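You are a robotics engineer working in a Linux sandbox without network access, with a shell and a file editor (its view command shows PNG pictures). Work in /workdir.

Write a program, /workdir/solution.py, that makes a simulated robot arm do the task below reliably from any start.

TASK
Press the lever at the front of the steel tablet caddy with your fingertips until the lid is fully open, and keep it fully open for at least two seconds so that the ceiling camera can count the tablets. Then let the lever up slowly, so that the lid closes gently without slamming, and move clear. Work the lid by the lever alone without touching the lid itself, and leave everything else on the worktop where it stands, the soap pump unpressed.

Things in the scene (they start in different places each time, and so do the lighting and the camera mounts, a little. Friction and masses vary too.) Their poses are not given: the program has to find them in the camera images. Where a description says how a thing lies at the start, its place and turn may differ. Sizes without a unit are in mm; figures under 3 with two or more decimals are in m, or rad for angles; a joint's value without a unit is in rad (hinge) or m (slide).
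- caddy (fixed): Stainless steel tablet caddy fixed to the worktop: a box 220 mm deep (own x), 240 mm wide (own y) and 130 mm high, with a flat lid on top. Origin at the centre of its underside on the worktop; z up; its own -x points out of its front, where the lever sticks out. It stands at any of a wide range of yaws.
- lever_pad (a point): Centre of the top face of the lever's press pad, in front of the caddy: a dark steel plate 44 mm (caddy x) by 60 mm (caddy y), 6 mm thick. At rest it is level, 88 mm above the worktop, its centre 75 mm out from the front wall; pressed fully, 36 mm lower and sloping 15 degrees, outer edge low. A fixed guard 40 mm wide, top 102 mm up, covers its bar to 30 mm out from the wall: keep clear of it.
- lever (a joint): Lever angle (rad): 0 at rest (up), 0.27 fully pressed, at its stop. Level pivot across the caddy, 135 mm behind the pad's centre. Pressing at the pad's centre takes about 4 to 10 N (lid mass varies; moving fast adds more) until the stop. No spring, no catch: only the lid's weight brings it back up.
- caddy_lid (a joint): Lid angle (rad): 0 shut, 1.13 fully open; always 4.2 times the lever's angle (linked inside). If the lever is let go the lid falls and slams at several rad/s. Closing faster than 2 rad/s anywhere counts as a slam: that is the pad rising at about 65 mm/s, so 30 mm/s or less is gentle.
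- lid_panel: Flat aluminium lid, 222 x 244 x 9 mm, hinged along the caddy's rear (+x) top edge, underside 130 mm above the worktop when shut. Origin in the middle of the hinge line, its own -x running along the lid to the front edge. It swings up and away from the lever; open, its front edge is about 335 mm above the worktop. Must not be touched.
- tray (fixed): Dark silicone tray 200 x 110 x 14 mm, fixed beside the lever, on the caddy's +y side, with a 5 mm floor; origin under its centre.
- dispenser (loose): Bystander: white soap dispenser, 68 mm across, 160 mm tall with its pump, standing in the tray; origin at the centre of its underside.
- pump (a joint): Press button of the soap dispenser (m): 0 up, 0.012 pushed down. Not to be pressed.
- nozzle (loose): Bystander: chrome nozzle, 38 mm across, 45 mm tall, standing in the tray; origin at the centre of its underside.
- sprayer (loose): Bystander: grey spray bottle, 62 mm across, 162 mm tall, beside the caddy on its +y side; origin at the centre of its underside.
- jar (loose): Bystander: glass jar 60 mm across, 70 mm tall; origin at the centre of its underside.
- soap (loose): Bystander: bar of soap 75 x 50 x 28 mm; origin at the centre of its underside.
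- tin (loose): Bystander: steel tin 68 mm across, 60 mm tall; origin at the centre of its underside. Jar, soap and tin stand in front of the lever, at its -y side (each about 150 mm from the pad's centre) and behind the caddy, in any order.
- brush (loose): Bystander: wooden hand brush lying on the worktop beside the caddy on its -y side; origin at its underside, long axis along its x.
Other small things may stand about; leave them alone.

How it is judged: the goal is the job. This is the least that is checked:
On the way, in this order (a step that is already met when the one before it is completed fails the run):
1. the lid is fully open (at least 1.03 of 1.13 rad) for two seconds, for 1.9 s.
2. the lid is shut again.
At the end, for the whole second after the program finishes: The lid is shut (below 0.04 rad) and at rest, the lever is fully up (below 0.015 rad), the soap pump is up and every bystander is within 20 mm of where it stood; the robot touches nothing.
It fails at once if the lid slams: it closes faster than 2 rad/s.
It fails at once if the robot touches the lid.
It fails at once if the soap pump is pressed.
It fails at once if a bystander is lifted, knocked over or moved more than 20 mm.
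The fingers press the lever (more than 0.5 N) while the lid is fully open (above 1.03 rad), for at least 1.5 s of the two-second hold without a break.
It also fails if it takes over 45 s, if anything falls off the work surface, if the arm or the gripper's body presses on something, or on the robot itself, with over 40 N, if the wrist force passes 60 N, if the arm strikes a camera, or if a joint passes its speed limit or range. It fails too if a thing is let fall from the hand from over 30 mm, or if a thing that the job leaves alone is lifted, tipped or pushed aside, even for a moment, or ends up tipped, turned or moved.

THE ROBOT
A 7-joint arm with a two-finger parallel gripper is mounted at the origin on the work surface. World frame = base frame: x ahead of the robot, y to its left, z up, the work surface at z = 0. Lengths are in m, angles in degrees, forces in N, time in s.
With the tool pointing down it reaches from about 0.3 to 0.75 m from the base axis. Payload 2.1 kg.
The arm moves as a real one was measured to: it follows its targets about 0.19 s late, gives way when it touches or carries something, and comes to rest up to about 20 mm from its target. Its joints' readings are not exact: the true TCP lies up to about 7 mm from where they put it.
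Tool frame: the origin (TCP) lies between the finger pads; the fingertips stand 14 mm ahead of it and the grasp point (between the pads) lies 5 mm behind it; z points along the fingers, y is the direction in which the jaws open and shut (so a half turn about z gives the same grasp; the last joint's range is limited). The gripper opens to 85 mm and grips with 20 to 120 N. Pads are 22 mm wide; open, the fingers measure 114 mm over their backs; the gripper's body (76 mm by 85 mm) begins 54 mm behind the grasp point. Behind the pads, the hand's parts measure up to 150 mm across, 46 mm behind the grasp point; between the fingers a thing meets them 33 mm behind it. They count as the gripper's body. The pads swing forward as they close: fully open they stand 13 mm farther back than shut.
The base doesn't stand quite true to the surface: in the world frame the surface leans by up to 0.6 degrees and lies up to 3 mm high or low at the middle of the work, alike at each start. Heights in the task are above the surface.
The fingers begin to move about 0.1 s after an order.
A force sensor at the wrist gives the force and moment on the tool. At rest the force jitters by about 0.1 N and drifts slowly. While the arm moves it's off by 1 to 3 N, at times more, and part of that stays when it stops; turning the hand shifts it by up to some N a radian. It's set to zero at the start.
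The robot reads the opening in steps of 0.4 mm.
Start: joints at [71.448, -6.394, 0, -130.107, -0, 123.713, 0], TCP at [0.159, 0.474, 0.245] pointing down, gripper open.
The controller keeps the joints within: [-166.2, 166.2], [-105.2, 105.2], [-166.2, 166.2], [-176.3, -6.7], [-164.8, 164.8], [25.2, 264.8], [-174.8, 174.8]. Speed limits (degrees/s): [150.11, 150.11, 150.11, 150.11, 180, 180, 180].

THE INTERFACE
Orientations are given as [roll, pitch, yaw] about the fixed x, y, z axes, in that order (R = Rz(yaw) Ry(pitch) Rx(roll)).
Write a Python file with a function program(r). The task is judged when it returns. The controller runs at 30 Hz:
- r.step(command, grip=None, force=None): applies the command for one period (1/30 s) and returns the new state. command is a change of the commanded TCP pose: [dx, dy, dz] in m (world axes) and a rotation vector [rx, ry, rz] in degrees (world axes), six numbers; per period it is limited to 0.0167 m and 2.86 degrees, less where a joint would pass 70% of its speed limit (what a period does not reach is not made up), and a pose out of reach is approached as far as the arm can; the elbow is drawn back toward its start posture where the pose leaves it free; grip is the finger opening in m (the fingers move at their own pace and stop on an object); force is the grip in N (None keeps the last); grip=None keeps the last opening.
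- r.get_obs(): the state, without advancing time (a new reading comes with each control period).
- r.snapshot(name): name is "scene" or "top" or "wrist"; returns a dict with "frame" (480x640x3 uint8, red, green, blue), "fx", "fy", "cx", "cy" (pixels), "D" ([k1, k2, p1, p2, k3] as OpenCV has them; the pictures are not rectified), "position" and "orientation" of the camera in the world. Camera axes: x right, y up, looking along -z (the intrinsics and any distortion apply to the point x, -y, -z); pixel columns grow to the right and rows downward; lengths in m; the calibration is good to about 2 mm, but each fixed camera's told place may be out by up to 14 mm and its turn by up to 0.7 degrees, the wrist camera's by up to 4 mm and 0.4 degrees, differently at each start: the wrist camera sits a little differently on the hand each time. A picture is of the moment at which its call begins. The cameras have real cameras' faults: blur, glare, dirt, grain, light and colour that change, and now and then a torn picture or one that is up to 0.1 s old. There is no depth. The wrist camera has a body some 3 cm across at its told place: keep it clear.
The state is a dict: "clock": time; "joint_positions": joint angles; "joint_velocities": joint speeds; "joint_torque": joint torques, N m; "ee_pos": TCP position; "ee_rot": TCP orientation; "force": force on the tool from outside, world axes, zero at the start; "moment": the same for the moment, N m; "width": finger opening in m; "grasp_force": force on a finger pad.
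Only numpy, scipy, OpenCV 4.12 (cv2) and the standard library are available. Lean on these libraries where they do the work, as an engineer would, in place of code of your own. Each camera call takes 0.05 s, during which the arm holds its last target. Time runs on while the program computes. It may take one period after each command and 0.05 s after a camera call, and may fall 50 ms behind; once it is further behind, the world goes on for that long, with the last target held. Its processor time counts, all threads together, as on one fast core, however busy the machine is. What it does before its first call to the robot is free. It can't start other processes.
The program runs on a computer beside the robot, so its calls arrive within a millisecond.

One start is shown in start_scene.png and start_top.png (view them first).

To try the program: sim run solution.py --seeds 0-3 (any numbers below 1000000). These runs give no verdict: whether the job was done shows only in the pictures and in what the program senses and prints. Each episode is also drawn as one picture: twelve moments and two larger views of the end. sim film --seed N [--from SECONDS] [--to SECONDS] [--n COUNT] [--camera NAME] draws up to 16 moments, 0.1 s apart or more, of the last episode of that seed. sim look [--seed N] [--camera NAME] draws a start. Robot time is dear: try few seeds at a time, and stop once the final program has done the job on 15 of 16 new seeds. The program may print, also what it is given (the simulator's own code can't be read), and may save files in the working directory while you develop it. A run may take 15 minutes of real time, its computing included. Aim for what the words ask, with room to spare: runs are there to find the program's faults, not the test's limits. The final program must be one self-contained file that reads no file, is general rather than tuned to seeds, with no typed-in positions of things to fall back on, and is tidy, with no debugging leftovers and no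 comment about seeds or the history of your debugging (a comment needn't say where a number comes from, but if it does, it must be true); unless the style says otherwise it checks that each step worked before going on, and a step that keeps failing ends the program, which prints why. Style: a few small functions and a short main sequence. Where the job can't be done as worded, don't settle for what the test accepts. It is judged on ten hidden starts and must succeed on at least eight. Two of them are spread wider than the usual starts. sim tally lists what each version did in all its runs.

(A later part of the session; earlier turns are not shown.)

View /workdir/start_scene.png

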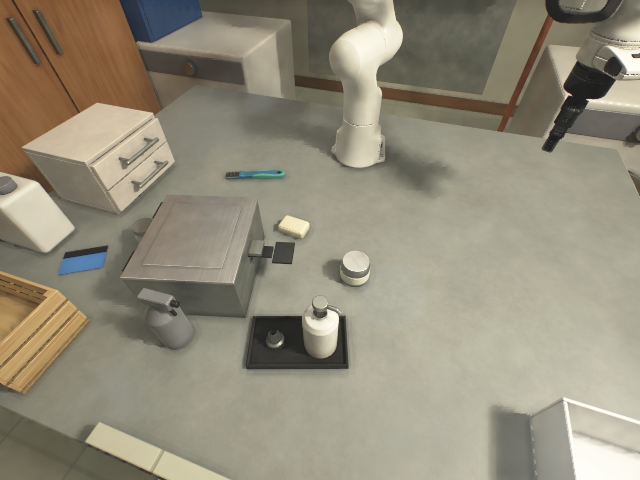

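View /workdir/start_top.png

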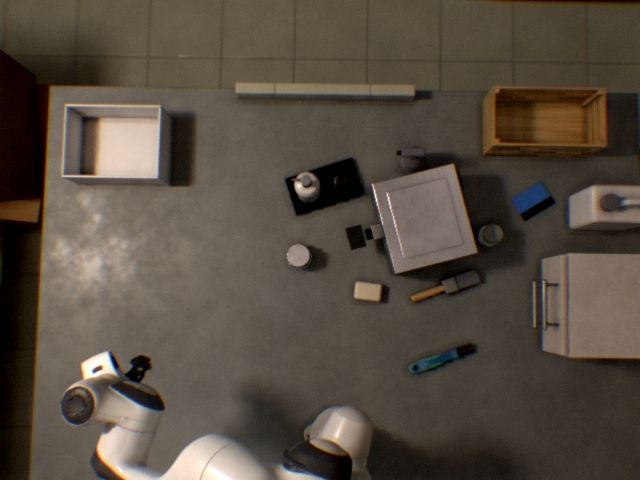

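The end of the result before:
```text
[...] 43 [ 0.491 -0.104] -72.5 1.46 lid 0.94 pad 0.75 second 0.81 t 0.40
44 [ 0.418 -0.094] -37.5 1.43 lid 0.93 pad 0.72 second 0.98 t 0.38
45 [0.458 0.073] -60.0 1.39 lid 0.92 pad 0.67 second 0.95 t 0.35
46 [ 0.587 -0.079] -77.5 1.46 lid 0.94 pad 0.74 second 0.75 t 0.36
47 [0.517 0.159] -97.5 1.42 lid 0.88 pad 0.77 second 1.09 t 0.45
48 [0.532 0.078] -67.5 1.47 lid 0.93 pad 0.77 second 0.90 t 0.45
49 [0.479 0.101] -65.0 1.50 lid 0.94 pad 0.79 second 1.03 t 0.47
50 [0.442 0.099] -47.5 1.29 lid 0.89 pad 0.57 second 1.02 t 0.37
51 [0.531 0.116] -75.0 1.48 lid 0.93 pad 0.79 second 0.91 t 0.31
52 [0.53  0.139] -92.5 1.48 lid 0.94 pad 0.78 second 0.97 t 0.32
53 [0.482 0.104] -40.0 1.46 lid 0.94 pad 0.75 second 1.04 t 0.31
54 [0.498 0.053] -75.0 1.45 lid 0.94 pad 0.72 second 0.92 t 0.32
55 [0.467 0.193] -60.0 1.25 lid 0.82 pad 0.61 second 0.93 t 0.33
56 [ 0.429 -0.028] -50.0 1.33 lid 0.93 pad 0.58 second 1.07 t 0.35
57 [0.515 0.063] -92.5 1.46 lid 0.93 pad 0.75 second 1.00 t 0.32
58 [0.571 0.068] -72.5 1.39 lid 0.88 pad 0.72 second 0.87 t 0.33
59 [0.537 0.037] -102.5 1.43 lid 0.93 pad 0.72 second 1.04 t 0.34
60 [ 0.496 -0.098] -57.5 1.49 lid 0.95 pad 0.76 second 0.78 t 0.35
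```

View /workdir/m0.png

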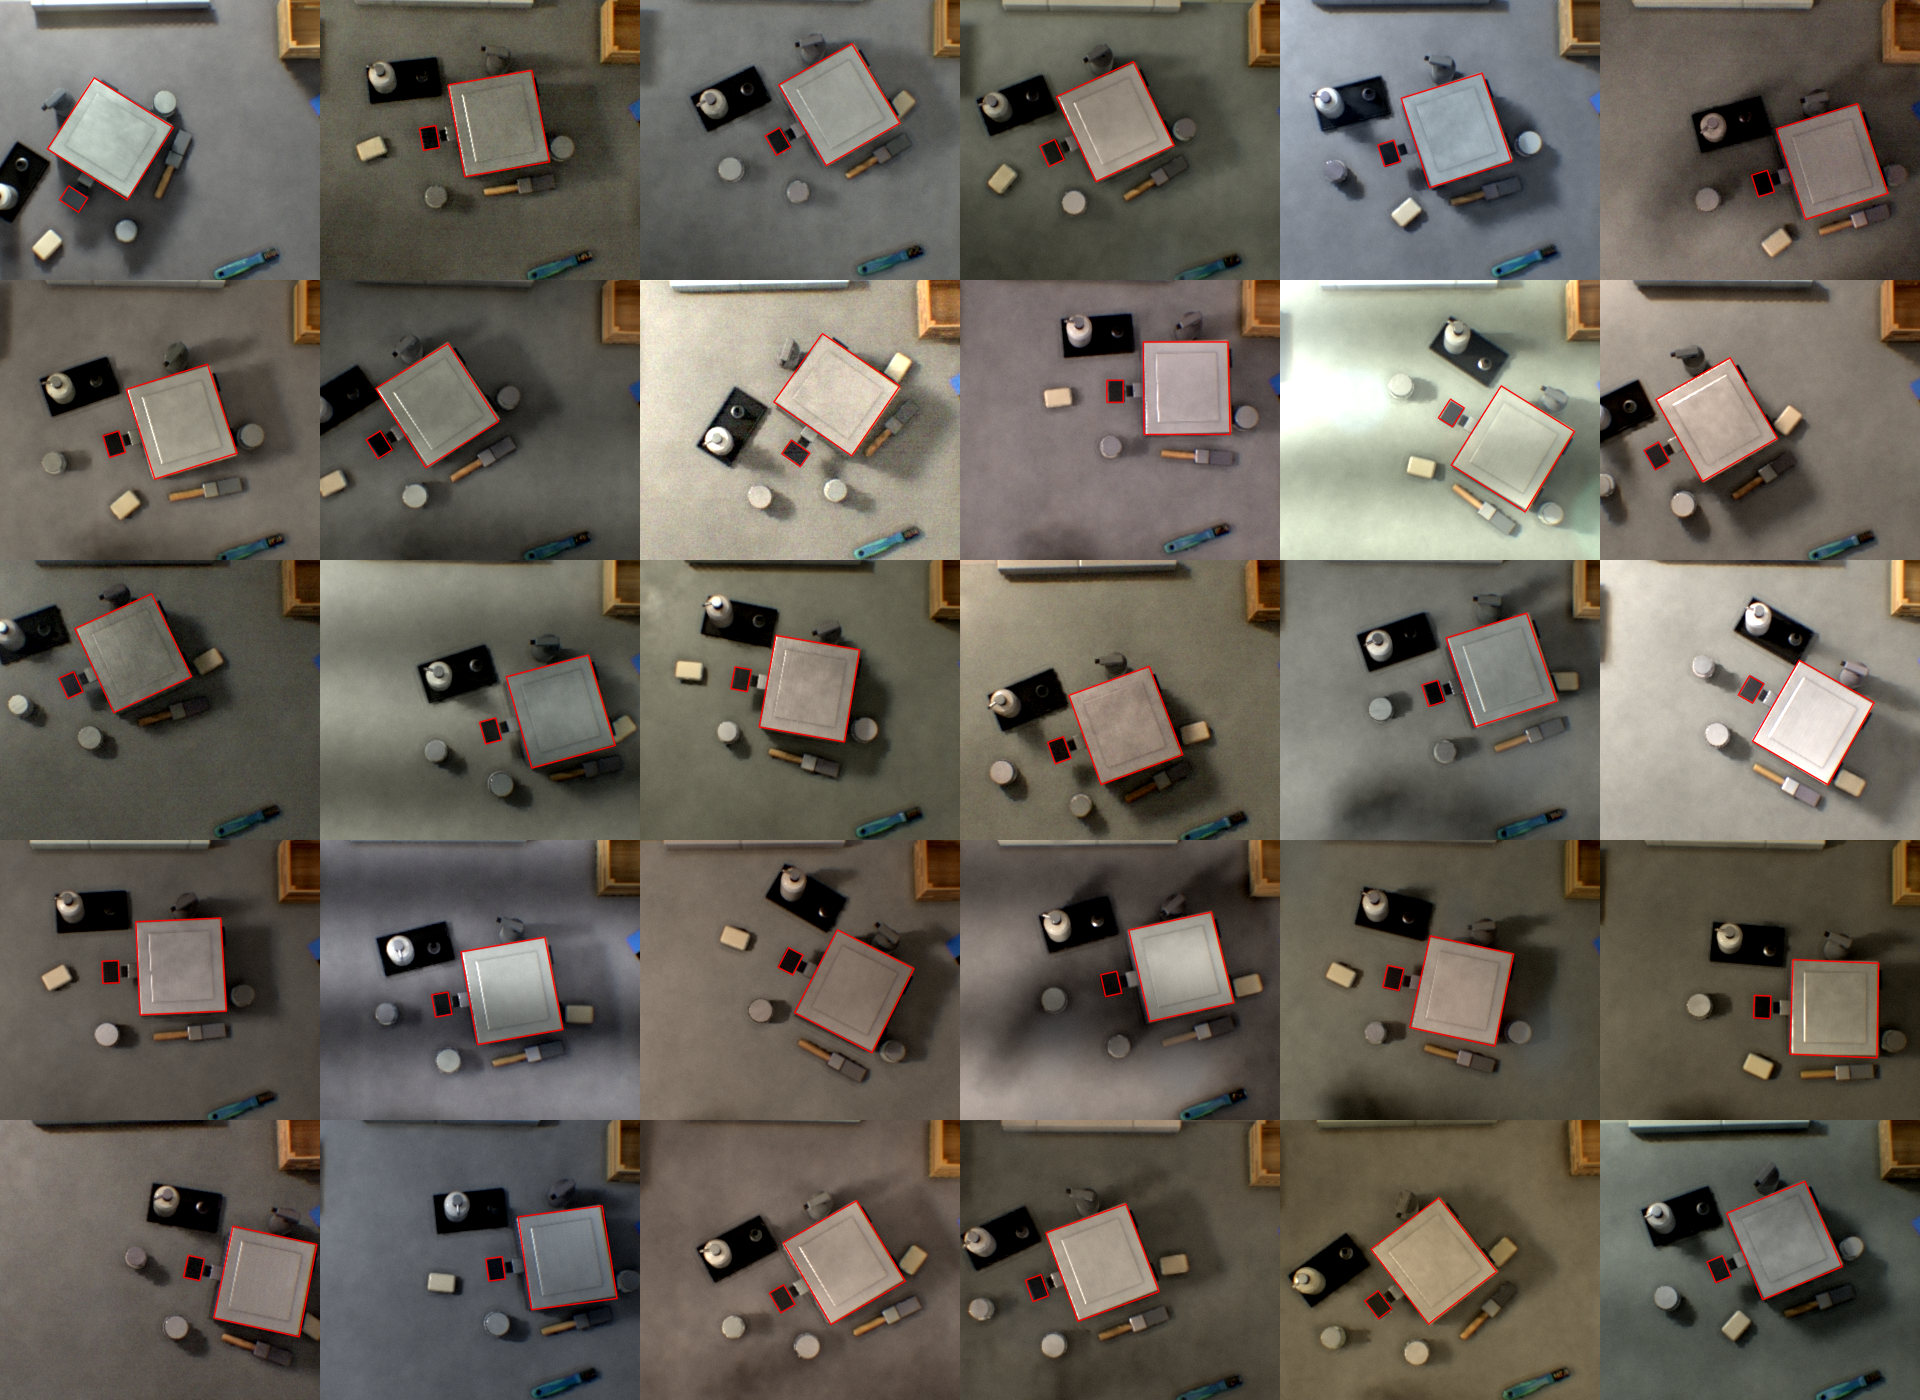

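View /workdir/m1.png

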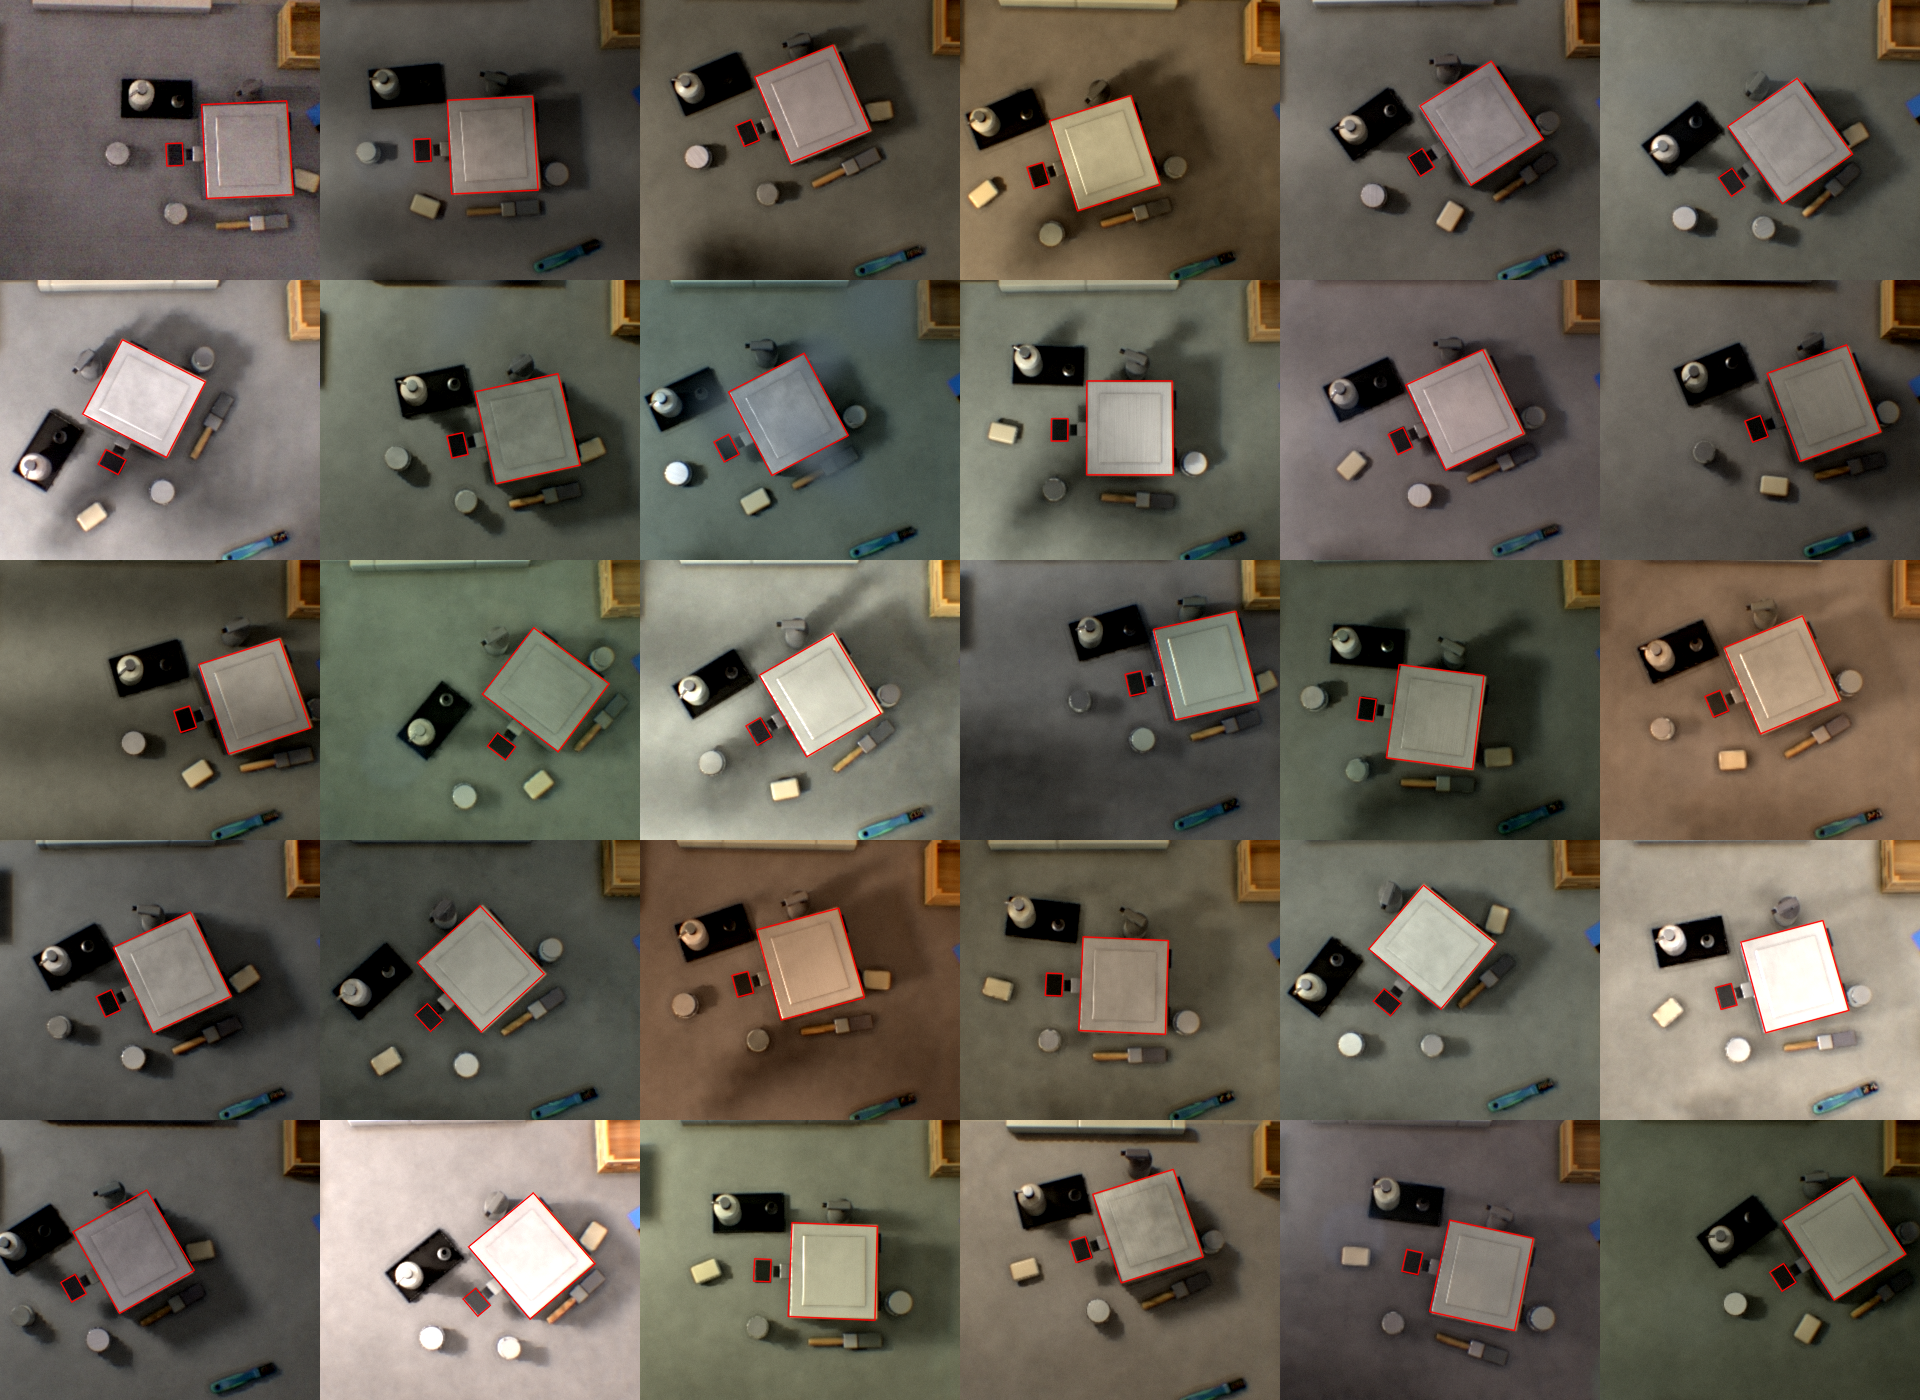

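```bash
cd /workdir; cat > solution.py <<'E'
"""Open the tablet caddy by its lever, hold it open, and let it shut gently.

The caddy's pose is (pad, yaw): the x, y of the lever pad's centre and the heading of the
caddy's own x axis. Lengths are in m, angles in degrees, forces in N.
"""
import cv2
import numpy as np
from scipy.spatial.transform import Rotation

RATE = 30
FINGERTIP = 0.014          # ahead of the TCP
PAD_HEIGHT = 0.088
PAD_TRAVEL = 0.036
TRAVEL_HEIGHT = 0.27       # TCP height that clears the shut caddy and every bystander
LEAN = 8                   # the hand leans away from the lid by half the pressed pad's slope
STOP_FORCE = 17            # well above the 10 N that the heaviest lid takes
HOLD_TIME = 3.0

# Level rectangles, measured from the pad's centre: height, near x, far x, half width.
PAD = (PAD_HEIGHT, -0.022, 0.022, 0.030)
LID = (0.139, 0.073, 0.295, 0.122)


class Failure(Exception):
    """A step did not work."""


def heading(yaw):
    """The 3x3 matrix of a turn about the vertical."""
    return Rotation.from_euler("z", yaw, degrees=True).as_matrix()


def take_view(r, camera):
    """An undistorted log-brightness picture and its 3x4 projection matrix."""
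    shots = [r.snapshot(camera) for _ in range(3)]
    grey = np.median([cv2.cvtColor(s["frame"], cv2.COLOR_RGB2GRAY) for s in shots], axis=0)
    image = np.log(cv2.GaussianBlur(grey.astype(np.float32), (0, 0), 1.0) + 10)
    shot = shots[1]
    K = np.array([[shot["fx"], 0, shot["cx"]], [0, shot["fy"], shot["cy"]], [0, 0, 1]])
    R = np.diag([1, -1, -1]) @ Rotation.from_euler("xyz", shot["orientation"], degrees=True).as_matrix().T
    return cv2.undistort(image, K, np.asarray(shot["D"])), K @ np.c_[R, -R @ shot["position"]]


def outline_match(view, rectangle, centre, yaw, cell, span):
    image, projection = view
    near, far, half = (round(v / cell) for v in rectangle[1:])
    n = span + max(far, half) + 2
    axes = heading(yaw)[:, :2] * cell
    plane = np.vstack([np.c_[axes, np.r_[centre, rectangle[0]] - axes @ [n, n]], [0, 0, 1]])
    plan = cv2.warpPerspective(image, projection @ plane, (2 * n + 1, 2 * n + 1),
                               flags=cv2.INTER_LINEAR | cv2.WARP_INVERSE_MAP, borderMode=cv2.BORDER_REPLICATE)
    gx, gy = cv2.Sobel(plan, -1, 1, 0, scale=1 / 8) ** 2, cv2.Sobel(plan, -1, 0, 1, scale=1 / 8) ** 2
    edge = (gx - gy) / (gx + gy + 0.03 ** 2)
    ends, flanks = cv2.blur(edge, (1, 2 * half + 1)), -cv2.blur(edge, (far - near + 1, 1))
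    middle = (near + far) // 2
    sides = [(ends, near, 0), (ends, far, 0), (flanks, middle, half), (flanks, middle, -half)]
    return np.mean([m[n + y - span:n + y + span + 1, n + x - span:n + x + span + 1] for m, x, y in sides], axis=0)


def fit_caddy(view, centre, yaws, reach, cell):
    span = round(reach / cell)
    fits = []
    for yaw in yaws:
        lid, pad = (outline_match(view, part, centre, yaw, cell, span).clip(0) for part in (LID, PAD))
        _, score, _, place = cv2.minMaxLoc(np.sqrt(lid * pad))
        fits.append((score, centre + heading(yaw)[:2, :2] @ (np.array(place) - span) * cell, yaw))
    return max(fits, key=lambda fit: fit[0])


def wait(r, seconds):
    return [r.step(np.zeros(6)) for _ in range(round(seconds * RATE))]


def glide(r, shift, turn, speed=0.25):
    seconds = max(0.3, np.pi / 2 * np.linalg.norm(shift) / speed, np.pi / 2 * np.linalg.norm(turn) / 75)
    progress = (1 - np.cos(np.linspace(0, np.pi, round(seconds * RATE) + 1))) / 2
    for share in np.diff(progress):
        r.step(share * np.r_[shift, turn], grip=0.0)


def move_to(r, goal, yaw, lean, tolerance, speed=0.25):
    attitude = Rotation.from_euler("xyz", [180, -lean, yaw], degrees=True)
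    for _ in range(6):
        state = r.get_obs()
        shift = goal - state["ee_pos"]
        turn = (attitude * Rotation.from_euler("xyz", state["ee_rot"], degrees=True).inv()).as_rotvec(degrees=True)
        print('  err', np.round(shift*1000,1), np.round(turn,1), round(state['clock'],2))
        if np.linalg.norm(shift) < tolerance and np.linalg.norm(turn) < 3:
            return
        glide(r, shift, turn, speed)
        wait(r, 0.4)
    raise Failure("the arm did not reach its goal")


def program(r):
    score, pad, yaw = fit_caddy(take_view(r, "top"), np.array([0.45, 0]), np.arange(-180, 180, 2.5), 0.4, 0.004)
    print('top', score, pad, yaw)
    s = r.get_obs()
    goal = np.r_[pad, TRAVEL_HEIGHT] + heading(yaw)[:, 0] * 0.05
    glide(r, goal - s["ee_pos"], [0, 0, yaw - s["ee_rot"][2]])
    wait(r, 0.4)
    move_to(r, goal, yaw, 0, 0.012)
    score, pad, yaw = fit_caddy(take_view(r, "wrist"), pad, yaw + np.arange(-5, 5.1, 0.5), 0.05, 0.001)
    print('wrist', score, pad, yaw)
    move_to(r, np.r_[pad, 0.2], yaw, LEAN, 0.01)
    take_view(r, "wrist")
    move_to(r, np.r_[pad, 0.13], yaw, LEAN, 0.004, 0.12)
    take_view(r, "wrist")
    tare = np.mean([s["force"] for s in wait(r, 0.2)], axis=0)
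    s = r.get_obs()
    while s["force"][2] - tare[2] < STOP_FORCE and s["ee_pos"][2] > 0.05 and s['clock'] < 25:
        s = r.step(np.r_[0.03 * (pad - s["ee_pos"][:2]), -0.02 / RATE, 0, 0, 0])
    wait(r, HOLD_TIME)
    take_view(r, "top"); take_view(r, "wrist"); take_view(r, "scene")
    while s["ee_pos"][2] < 0.12:
        s = r.step(np.r_[0.03 * (pad - s["ee_pos"][:2]), 0.012 / RATE, 0, 0, 0])
    move_to(r, np.r_[pad, TRAVEL_HEIGHT] - heading(yaw)[:, 0] * 0.05, yaw, LEAN, 0.03)
    take_view(r, "top")
E
cat > mkdev.sh <<'E'
cat solution.py > dev.py
cat >> dev.py <<'X'

_program = program
class _Log:
    def __init__(s, r): s.r=r; s.st=[]; s.sh=[]
    def step(s, c, **k):
        o=s.r.step(c, **k); s.st.append((np.array(c), o)); return o
    def get_obs(s): return s.r.get_obs()
    def snapshot(s, n):
        o=s.r.snapshot(n); s.sh.append((n, s.r.get_obs()['clock'], o)); return o
def program(r):
    import pickle, time
    L=_Log(r)
    try: _program(L)
    finally:
        f=f'data/r{time.time():.2f}.pk'; print(f); pickle.dump((L.st,L.sh),open(f,'wb'))
X
E
sh mkdev.sh; sim run dev.py --seeds 11; python3 -c "import matplotlib"
```

```text
seed 11: ran (27.61 s, 0.61 s of it while the program computed)
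  peaks (forces smoothed over 0.04 s; joint_speed as a share of its limit): {'wrist_N': 19.17, 'joint_speed': 0.24}
  printed:
    top 0.7492213845252991 [ 0.54568421 -0.06570032] -122.5
      err [ 3.7 -0.1  3.8] [ 0.7 -0.  -1.1] 5.24
    wrist 0.46634194254875183 [ 0.5625989  -0.07641915] -119.5
      err [ 47.5  31.5 -66.4] [-6.1  4.1  2. ] 5.61
      err [ 3.  -6.6  3.6] [-1.6 -1.1  0.6] 6.54
      err [  0.6  -5.9 -68.8] [-1.6 -0.7  0.6] 6.69
      err [-1.2  2.2 -3.1] [ 0.3 -0.6  0.2] 7.99
      err [-1.8  0.4 -0.3] [ 0.1 -0.  -0. ] 8.69
      err [ 25.5  45.  149.9] [0.5 1.4 0.9] 24.76
      err [ 5.6  3.6 -6.5] [ 0.9  0.2 -0.7] 26.16
    data/r1799213964.46.pk
seed 11 drawn, picture: /workdir/pics/film_3_11.png
1 run
Traceback (most recent call last):
  File "<string>", line 1, in <module>
    import matplotlib
ModuleNotFoundError: No module named 'matplotlib'
```

View /workdir/pics/film_3_11.png

```bash
cd /workdir; cat > show.py <<'E'
import sys,pickle,glob,numpy as np,cv2
f=sys.argv[1]
st,sh=pickle.load(open(f,'rb'))
np.set_printoptions(suppress=True,linewidth=200,precision=1)
cum=np.cumsum([c[:3] for c,o in st],0)+st[0][1]['ee_pos']
for i in range(0,len(st),6):
    o=st[i][1]
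    if o['ee_pos'][2]<.14: print('%.2f'%o['clock'],o['ee_pos']*1000,cum[i]*1000,o['force'],o['ee_rot'])
print(st[400][1]['joint_positions'])
I=[s['frame'][...,::-1] for n,t,s in sh[1::3]]
while len(I)%3: I.append(I[0]*0)
cv2.imwrite('m0.png',np.vstack([np.hstack(I[i:i+3]) for i in range(0,len(I),3)]))
E
python3 show.py data/r1799213964.46.pk
```

View /workdir/m0.png

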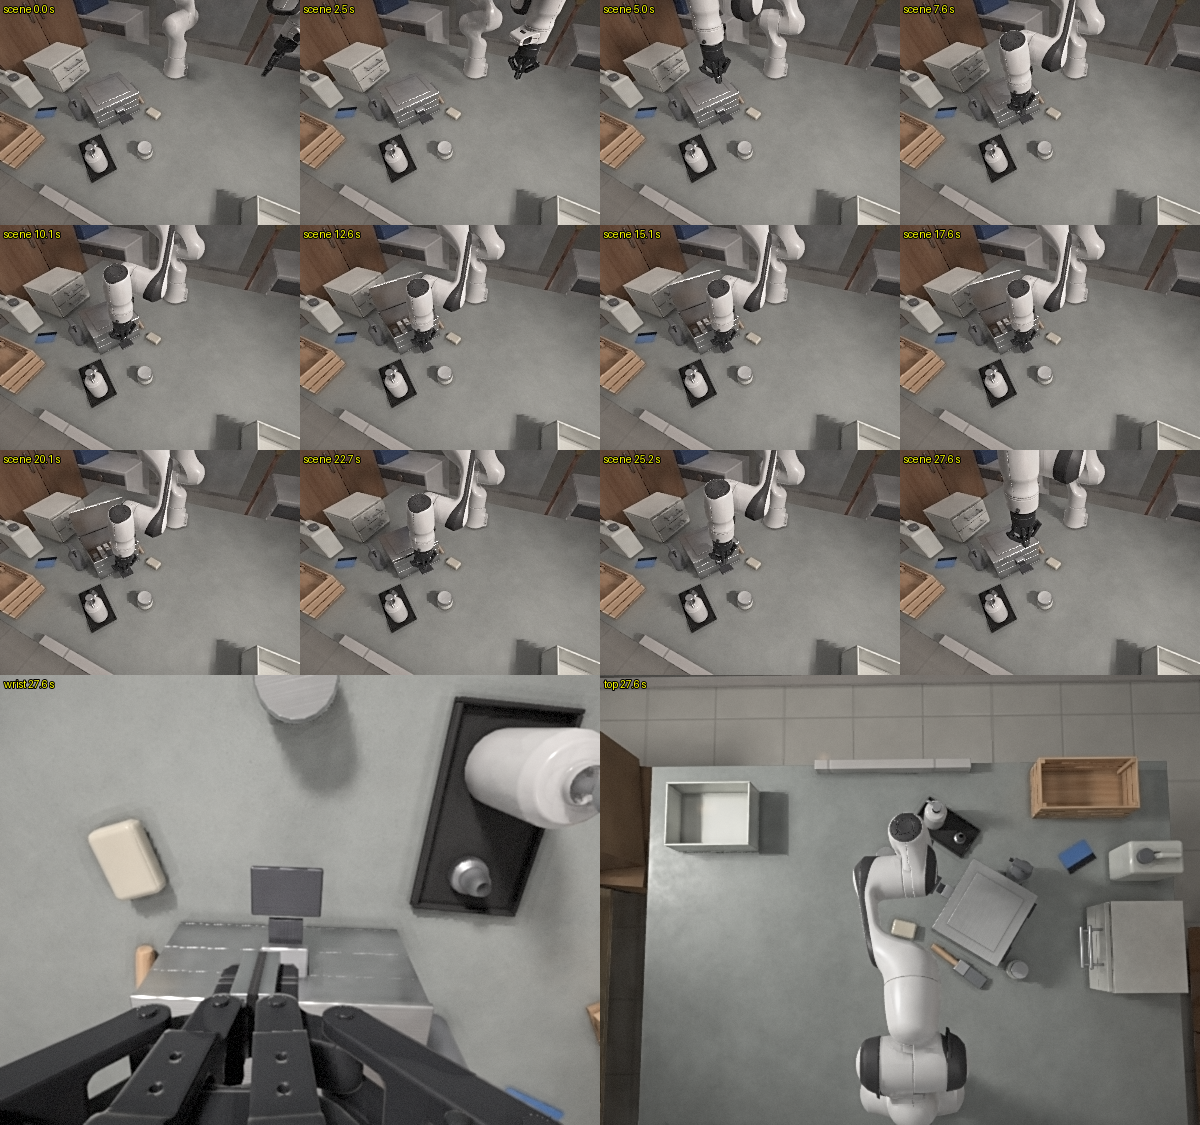

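```text
7.69 [563.1 -78.5 135.4] [566.9 -82.4 134.8] [-0.1  1.1  0.2] [ 179.5   -8.5 -119.6]
7.89 [563.7 -78.6 133.1] [566.9 -82.4 134.8] [ 0.2  0.4 -0.5] [ 179.6   -8.5 -119.6]
8.09 [563.8 -78.7 133.1] [566.6 -81.8 134. ] [0.1 0.3 0.1] [ 179.7   -8.5 -119.6]
8.29 [564.9 -78.2 132.9] [565.7 -80.1 131.6] [0.6 0.2 0.3] [ 179.9   -8.3 -119.6]
8.49 [564.6 -77.  130.8] [565.7 -80.1 131.6] [ 0.5  0.3 -0.1] [-180.    -8.1 -119.5]
8.69 [564.4 -76.8 130.3] [565.7 -80.1 131.6] [-0.   0.5  0.1] [-180.    -8.1 -119.5]
9.04 [564.4 -76.9 130.3] [565.7 -80.1 131.6] [-0.1  0.3 -0. ] [-180.    -8.1 -119.5]
9.24 [564.4 -76.7 130. ] [565.4 -80.1 127.6] [-0.   0.2  0.2] [-180.    -8.  -119.5]
9.44 [563.3 -76.6 128. ] [565.2 -80.  123.6] [-0.   0.8  0.5] [-179.9   -8.  -119.5]
9.64 [562.2 -76.5 125. ] [565.1 -80.  119.6] [ 0.6  0.6 -0. ] [-179.9   -8.  -119.5]
9.84 [561.9 -76.4 121. ] [565.2 -80.  115.6] [-0.1  0.2  0.1] [-179.9   -8.  -119.5]
10.04 [561.9 -76.4 116.9] [565.4 -80.  111.6] [0.  0.8 0.3] [-179.9   -8.  -119.5]
10.24 [562.1 -76.5 112.8] [565.5 -80.  107.6] [0.7 0.4 0.1] [-179.9   -8.  -119.5]
10.44 [562.2 -76.5 108.9] [565.6 -79.9 103.6] [0.2 0.9 0.4] [-179.9   -8.  -119.5]
10.64 [562.3 -76.5 104.9] [565.6 -79.9  99.6] [-0.   0.5  0.4] [-179.9   -8.  -119.5]
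10.84 [562.4 -76.6 102.9] [565.7 -79.9  95.6] [-1.1  0.7  3.2] [-179.8   -8.  -119.5]
11.04 [562.4 -76.5 102.5] [565.7 -79.9  91.6] [-0.8  0.6  4.8] [-179.8   -8.  -119.6]
11.24 [562.3 -76.5 100.3] [565.7 -79.9  87.6] [-1.1  0.3  4.3] [-179.7   -8.  -119.6]
11.44 [562.3 -76.6  96.3] [565.8 -79.8  83.6] [-1.5  0.5  3.7] [-179.7   -8.  -119.6]
11.64 [562.2 -76.8  91.9] [565.9 -79.8  79.6] [-0.7  0.3  4.4] [-179.7   -8.  -119.6]
11.84 [562.1 -77.1  87.5] [565.9 -79.7  75.6] [-0.9 -0.2  4.4] [-179.7   -8.1 -119.6]
12.04 [561.8 -77.5  83.2] [566.  -79.6  71.6] [-1.4  0.4  4.1] [-179.8   -8.1 -119.6]
12.24 [561.6 -78.   79.2] [566.2 -79.3  67.6] [-1.3 -0.5  3.7] [-179.8   -8.2 -119.6]
12.44 [561.2 -78.6  74.8] [566.4 -79.   63.6] [-1.2 -0.7  3.4] [-179.8   -8.3 -119.6]
12.64 [561.3 -78.9  70. ] [566.7 -78.6  59.6] [-1.2 -1.   3. ] [-179.8   -8.3 -119.6]
12.84 [561.5 -78.8  68.7] [566.9 -78.1  55.6] [-3.3 -0.   8.7] [-179.8   -8.3 -119.7]
13.04 [561.4 -78.9  68.7] [567.1 -77.7  51.6] [-3.1 -0.2  9. ] [-179.8   -8.3 -119.7]
13.24 [561.4 -78.9  68.6] [567.3 -77.3  47.6] [-4.   0.4 11.7] [-179.8   -8.3 -119.8]
13.44 [561.4 -78.9  68.4] [567.5 -76.8  43.6] [-4.5  0.1 13.7] [-179.7   -8.3 -119.8]
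13.64 [561.4 -78.9  68.3] [567.7 -76.4  39.6] [-5.2  0.5 16. ] [-179.7   -8.3 -119.8]
13.84 [561.4 -78.9  68.3] [567.8 -76.2  38.3] [-6.   0.6 18.2] [-179.6   -8.3 -119.9]
14.04 [561.4 -78.9  68.3] [567.8 -76.2  38.3] [-5.8  0.6 18.1] [-179.6   -8.3 -119.9]
14.24 [561.4 -78.9  68.2] [567.8 -76.2  38.3] [-5.9  0.6 18.1] [-179.6   -8.3 -119.9]
14.44 [561.4 -78.9  68.2] [567.8 -76.2  38.3] [-5.7  0.4 17.9] [-179.6   -8.3 -119.9]
14.64 [561.4 -78.9  68.2] [567.8 -76.2  38.3] [-5.8  0.5 18.2] [-179.6   -8.3 -119.9]
14.84 [561.4 -78.9  68.3] [567.8 -76.2  38.3] [-5.7  0.8 18.3] [-179.6   -8.3 -119.9]
15.04 [561.4 -78.9  68.3] [567.8 -76.2  38.3] [-5.9  0.2 18.1] [-179.6   -8.3 -119.9]
15.24 [561.4 -78.9  68.2] [567.8 -76.2  38.3] [-5.9  0.5 18.2] [-179.6   -8.3 -119.9]
15.44 [561.4 -78.9  68.2] [567.8 -76.2  38.3] [-5.8  0.5 18.2] [-179.6   -8.3 -119.9]
15.64 [561.4 -78.9  68.2] [567.8 -76.2  38.3] [-5.6  0.1 18. ] [-179.6   -8.3 -119.9]
15.84 [561.4 -78.8  68.2] [567.8 -76.2  38.3] [-5.8  0.6 18.3] [-179.6   -8.3 -119.9]
16.04 [561.4 -78.9  68.3] [567.8 -76.2  38.3] [-5.9  0.6 18. ] [-179.6   -8.3 -119.9]
16.24 [561.4 -78.9  68.3] [567.8 -76.2  38.3] [-5.8  0.3 18. ] [-179.6   -8.3 -119.9]
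16.44 [561.4 -78.9  68.2] [567.8 -76.2  38.3] [-5.8  0.2 18.2] [-179.6   -8.3 -119.9]
16.64 [561.4 -78.9  68.2] [567.8 -76.2  38.3] [-5.8  0.5 18.2] [-179.6   -8.3 -119.9]
17.29 [561.4 -78.8  68.3] [567.9 -75.9  39.9] [-5.8  0.1 18.2] [-179.6   -8.3 -119.9]
17.49 [561.4 -78.8  68.2] [568.1 -75.5  42.3] [-5.9  0.2 18.2] [-179.6   -8.3 -119.9]
17.69 [561.4 -78.8  68.2] [568.3 -75.1  44.7] [-6.  -0.3 18.1] [-179.6   -8.3 -119.9]
17.89 [561.5 -78.8  68.3] [568.6 -74.6  47.1] [-6.  -0.6 17.6] [-179.6   -8.3 -119.9]
18.09 [561.5 -78.8  68.3] [568.8 -74.2  49.5] [-6.1 -0.7 16.4] [-179.6   -8.3 -119.9]
18.29 [561.5 -78.8  68.4] [569.  -73.8  51.9] [-6.1 -1.  15.4] [-179.6   -8.3 -119.9]
18.49 [561.5 -78.7  68.5] [569.1 -73.4  54.3] [-6.  -0.9 13.9] [-179.6   -8.3 -119.9]
18.69 [561.6 -78.7  68.5] [569.3 -73.   56.7] [-5.7 -1.5 12.8] [-179.6   -8.3 -119.9]
18.89 [561.6 -78.7  68.6] [569.5 -72.5  59.1] [-5.7 -1.6 11.8] [-179.6   -8.3 -119.9]
19.09 [561.6 -78.7  68.7] [569.7 -72.1  61.5] [-5.9 -1.9 10.4] [-179.6   -8.3 -119.9]
19.29 [561.7 -78.7  68.7] [569.9 -71.7  63.9] [-6.  -1.9  9.2] [-179.6   -8.3 -119.9]
19.49 [561.9 -78.1  68.8] [570.  -71.3  66.3] [-0.2 -1.   1.9] [-179.6   -8.3 -119.8]
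19.69 [562.8 -74.1  69. ] [570.1 -71.3  68.7] [ 0.3 -0.5  1.8] [-179.5   -8.3 -119.5]
19.89 [563.2 -73.4  69.2] [570.  -71.8  71.1] [-0.8 -0.4  1.8] [-179.5   -8.3 -119.5]
20.09 [563.4 -73.4  69.3] [569.9 -72.4  73.5] [-1.2 -0.1  1.7] [-179.5   -8.2 -119.5]
20.29 [564.1 -73.2  69.8] [569.7 -73.   75.9] [-1.4  0.6  2.1] [-179.4   -8.2 -119.4]
20.49 [565.  -73.   70.8] [569.3 -73.6  78.3] [-1.3  1.2  1.4] [-179.3   -8.1 -119.4]
20.69 [566.  -72.8  72.7] [568.9 -74.2  80.7] [-1.7  1.7  2.2] [-179.1   -8.  -119.5]
20.89 [567.2 -72.8  75.5] [568.2 -74.8  83.1] [-2.2  1.7  2.9] [-178.9   -7.9 -119.5]
21.09 [567.8 -72.7  78.4] [567.3 -75.5  85.5] [-1.   2.   1.7] [-178.8   -7.8 -119.5]
21.29 [568.1 -72.3  81.3] [566.3 -76.2  87.9] [-0.6  2.3  2.5] [-178.7   -7.8 -119.5]
21.49 [568.3 -72.   84.3] [565.3 -77.   90.3] [-0.9  2.5  2.4] [-178.7   -7.8 -119.5]
21.69 [568.4 -71.8  87.1] [564.3 -77.8  92.7] [-1.2  3.2  2.6] [-178.6   -7.8 -119.5]
21.89 [568.5 -71.6  89.8] [563.2 -78.6  95.1] [-0.9  4.   2.5] [-178.6   -7.8 -119.5]
22.09 [568.6 -71.5  92.6] [562.1 -79.5  97.5] [-1.   4.2  2.8] [-178.5   -7.7 -119.6]
22.29 [568.6 -71.5  95.4] [561.1 -80.4  99.9] [-0.4  4.3  2.2] [-178.4   -7.7 -119.6]
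22.49 [568.6 -71.5  98.3] [560.  -81.3 102.3] [0.2 3.9 2.7] [-178.3   -7.6 -119.6]
22.69 [568.5 -71.5 101.2] [558.9 -82.1 104.7] [0.1 4.1 2.9] [-178.2   -7.6 -119.7]
22.89 [567.5 -72.7 103.4] [557.9 -83.  107.1] [0.1 1.  0.1] [-178.2   -7.6 -119.8]
23.09 [566.1 -76.6 103.3] [557.1 -83.3 109.5] [0.9 0.8 1. ] [-178.3   -7.6 -120.2]
23.29 [564.3 -78.8 103.4] [556.6 -83.1 111.9] [ 0.4  0.4 -0.2] [-178.4   -7.7 -120.4]
23.49 [563.1 -79.3 104.7] [556.4 -82.6 114.3] [ 0.4  0.9 -0.1] [-178.5   -7.7 -120.5]
23.69 [562.9 -79.4 107.3] [556.3 -82.1 116.7] [-0.1  0.7 -0.1] [-178.5   -7.8 -120.6]
23.89 [562.7 -79.6 109.9] [556.3 -81.5 119.1] [0.1 0.7 0.4] [-178.5   -7.8 -120.6]
24.09 [562.4 -79.7 112.3] [556.3 -81.  121.5] [ 0.2  0.6 -0. ] [-178.5   -7.8 -120.6]
24.29 [562.2 -79.3 114.6] [556.4 -80.4 123.9] [-0.3  0.  -0.1] [-178.5   -7.8 -120.6]
24.49 [562.  -78.6 117. ] [556.4 -79.9 126.3] [0.1 0.8 0.3] [-178.5   -7.8 -120.6]
24.69 [561.8 -78.1 119.3] [556.6 -79.6 128.7] [-0.5  0.2 -0.1] [-178.5   -7.8 -120.6]
24.89 [561.6 -77.6 121.7] [557.7 -77.5 136. ] [-0.2  0.5 -0.3] [-178.5   -7.8 -120.5]
25.09 [560.3 -75.2 128.6] [563.  -68.2 167. ] [-0.1 -0.4 -2. ] [-178.8   -7.9 -120.4]
[  -1.2   22.3   -4.6 -120.6   -9.2  139.3  121.6]
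```

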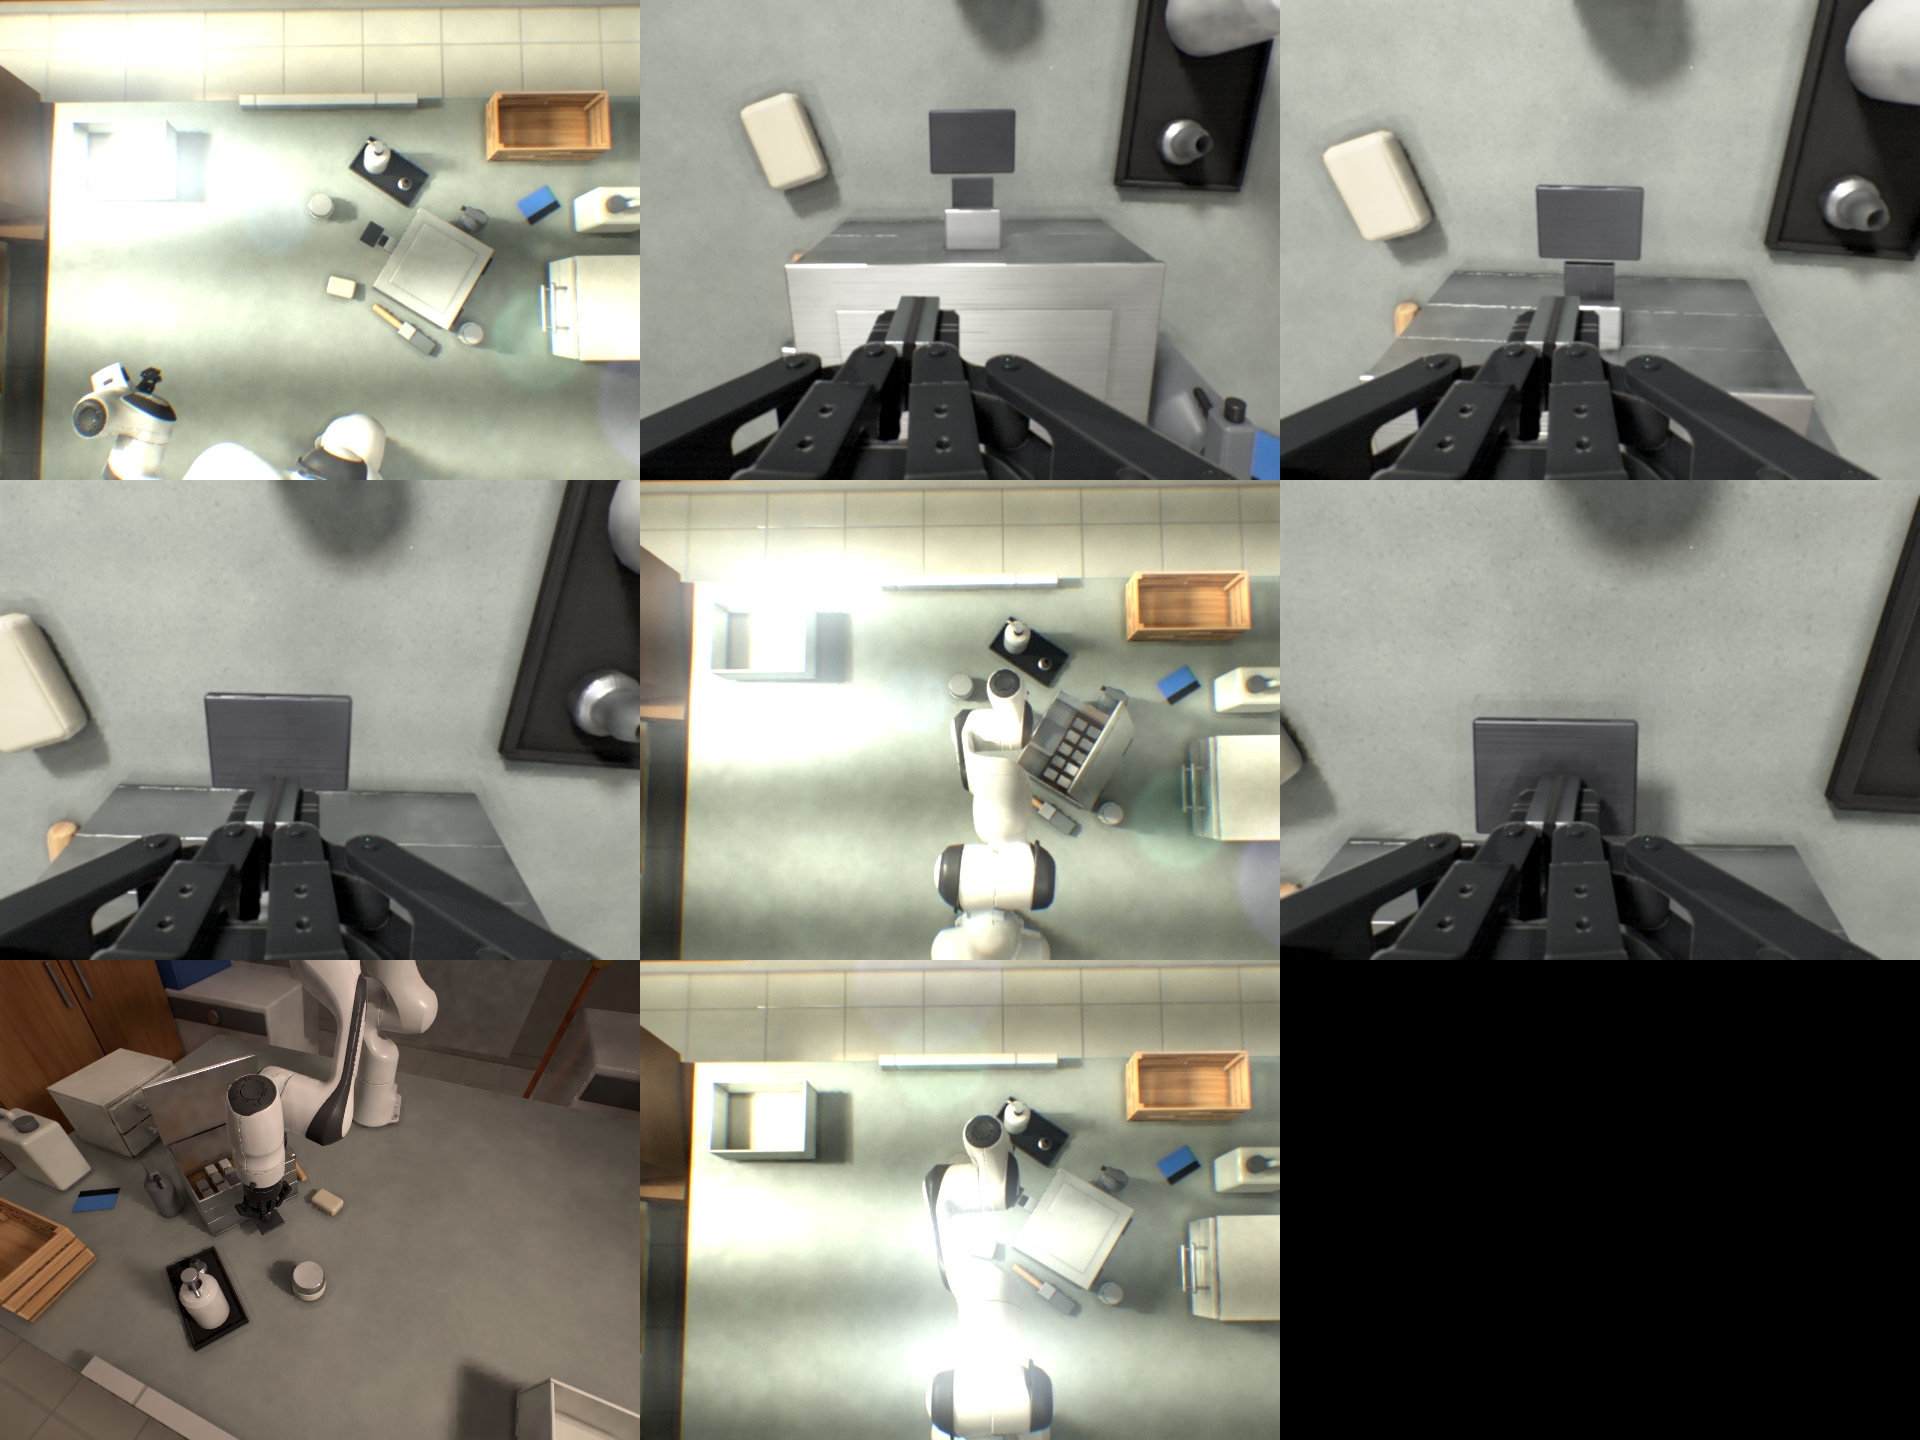

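```bash
cd /workdir; cat > clr.py <<'E'
import numpy as np,pickle
from scipy.spatial.transform import Rotation as Ro
from scipy.optimize import least_squares
DH=[(0,.333,0),(0,0,-90),(0,.316,90),(.0825,0,90),(-.0825,.384,-90),(0,0,90),(.088,0,90)]
def fk(q):
    T=np.eye(4);o=[]
    for (a,d,al),t in zip(DH,q):
        A=np.eye(4);A[:3,:3]=Ro.from_euler('x',al,degrees=True).as_matrix();A[0,3]=a
        B=np.eye(4);B[:3,:3]=Ro.from_euler('z',t,degrees=True).as_matrix();B[2,3]=d
        T=T@A@B;o.append(T)
    return o
st,_=pickle.load(open('data/r1799213964.46.pk','rb'));o=st[400][1];q0=o['joint_positions']
T=fk(q0)[-1];tcp=np.linalg.inv(T)@np.r_[o['ee_pos'],1];Rt=T[:3,:3].T@Ro.from_euler('xyz',o['ee_rot'],degrees=True).as_matrix();print(tcp,fk(q0)[4][:3,3])
def clear(pad,yaw,lean):
    best=[9,9,9]
    q=q0.copy();q[6]=-yaw
    for f in np.linspace(0,1,8):
        R=Ro.from_euler('xyz',[180,-lean,yaw],degrees=True);p=np.r_[pad,.102-.036*f]
        def res(q):
            T=fk(q)[-1];return np.r_[((T@tcp)[:3]-p)*10,(Ro.from_matrix(T[:3,:3]@Rt)*R.inv()).as_rotvec(),(q[2]+4)*.001]
        q=least_squares(res,q).x;F=fk(q)
        a=1.13*f;u,v=np.meshgrid(np.linspace(0,.222,12),np.linspace(-.122,.122,25))
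        L=np.c_[.295-u.ravel()*np.cos(a)+.009*np.sin(a),v.ravel(),.13+u.ravel()*np.sin(a)+.009*np.cos(a)]@Ro.from_euler('z',yaw,degrees=True).as_matrix().T+np.r_[pad,0]
        def cap(T,a,b,r):
            P=np.linspace(a,b,12)@T[:3,:3].T+T[:3,3];return np.linalg.norm(P[:,None]-L,axis=2).min()-r
        d=[min(cap(F[4],[0,-.02,0],[0,.08,0],.06),cap(F[4],[0,.08,0],[0,.06,-.2],.04),cap(F[4],[0,0,-.2],[0,0,-.38],.065)),cap(F[6],[0,0,-.05],[0,0,.1],.055),cap(F[6],[0,0,.1],[0,0,tcp[2]-.09],.045)]
        best=np.minimum(best,d)
    return (best*1000).round(),q.round()
for lean in(0,8,15):
  for pad,yaw in [((.56,-.07),-120),((.6,.12),-120),((.6,.15),-140),((.45,.1),-140),((.66,0),-140),((.36,.2),-20),((.45,.24),-100)]:
    print(lean,pad,yaw,*clear(pad,yaw,lean))
E
python3 clr.py
```

```text
[-3.33066907e-16  7.77156117e-16  2.66400000e-01  1.00000000e+00] [ 0.4914669  -0.04676127  0.33803787]
0 (0.56, -0.07) -120 [46. 45. 33.] [  -3.   21.   -4. -124.    2.  145.  111.]
0 (0.6, 0.12) -120 [29. 45. 33.] [  15.   27.   -4. -114.    3.  141.  129.]
0 (0.6, 0.15) -140 [16. 45. 33.] [  18.   28.   -4. -112.    3.  140.  152.]
0 (0.45, 0.1) -140 [16. 45. 33.] [  17.    8.   -4. -145.    1.  153.  152.]
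0 (0.66, 0) -140 [23. 45. 33.] [   4.   34.   -4. -102.    3.  136.  138.]
0 (0.36, 0.2) -20 [123.  45.  33.] [  33.    1.   -4. -154.    0.  155.   49.]
0 (0.45, 0.24) -100 [32. 45. 33.] [  32.   14.   -4. -136.    2.  149.  127.]
8 (0.56, -0.07) -120 [68. 65. 46.] [  -1.   22.   -4. -121.   -9.  139.  122.]
8 (0.6, 0.12) -120 [59. 65. 46.] [  17.   30.   -4. -108.   -5.  132.  137.]
8 (0.6, 0.15) -140 [52. 65. 46.] [  19.   32.   -4. -104.   -2.  128.  156.]
8 (0.45, 0.1) -140 [52. 65. 46.] [  18.   11.   -4. -139.   -5.  142.  158.]
8 (0.66, 0) -140 [56. 65. 46.] [  5.  38.  -4. -94.  -3. 125. 144.]
8 (0.36, 0.2) -20 [131.  65.  46.] [  33.   -0.   -4. -158.  -20.  162.   68.]
8 (0.45, 0.24) -100 [59. 65. 46.] [  34.   16.   -4. -131.   -8.  141.  137.]
15 (0.56, -0.07) -120 [91. 82. 56.] [   1.   24.   -4. -117.  -16.  133.  129.]
15 (0.6, 0.12) -120 [84. 82. 56.] [  18.   33.   -4. -101.  -10.  124.  141.]
15 (0.6, 0.15) -140 [80. 82. 56.] [ 20.  37.  -4. -95.  -4. 118. 158.]
15 (0.45, 0.1) -140 [79. 82. 56.] [  19.   14.   -4. -132.   -7.  133.  161.]
15 (0.66, 0) -140 [82. 82. 56.] [  6.  42.  -4. -85.  -7. 115. 147.]
15 (0.36, 0.2) -20 [132.  82.  56.] [  32.   -0.   -4. -158.  -44.  164.   90.]
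15 (0.45, 0.24) -100 [84. 82. 56.] [  36.   19.   -4. -126.  -14.  133.  142.]
```

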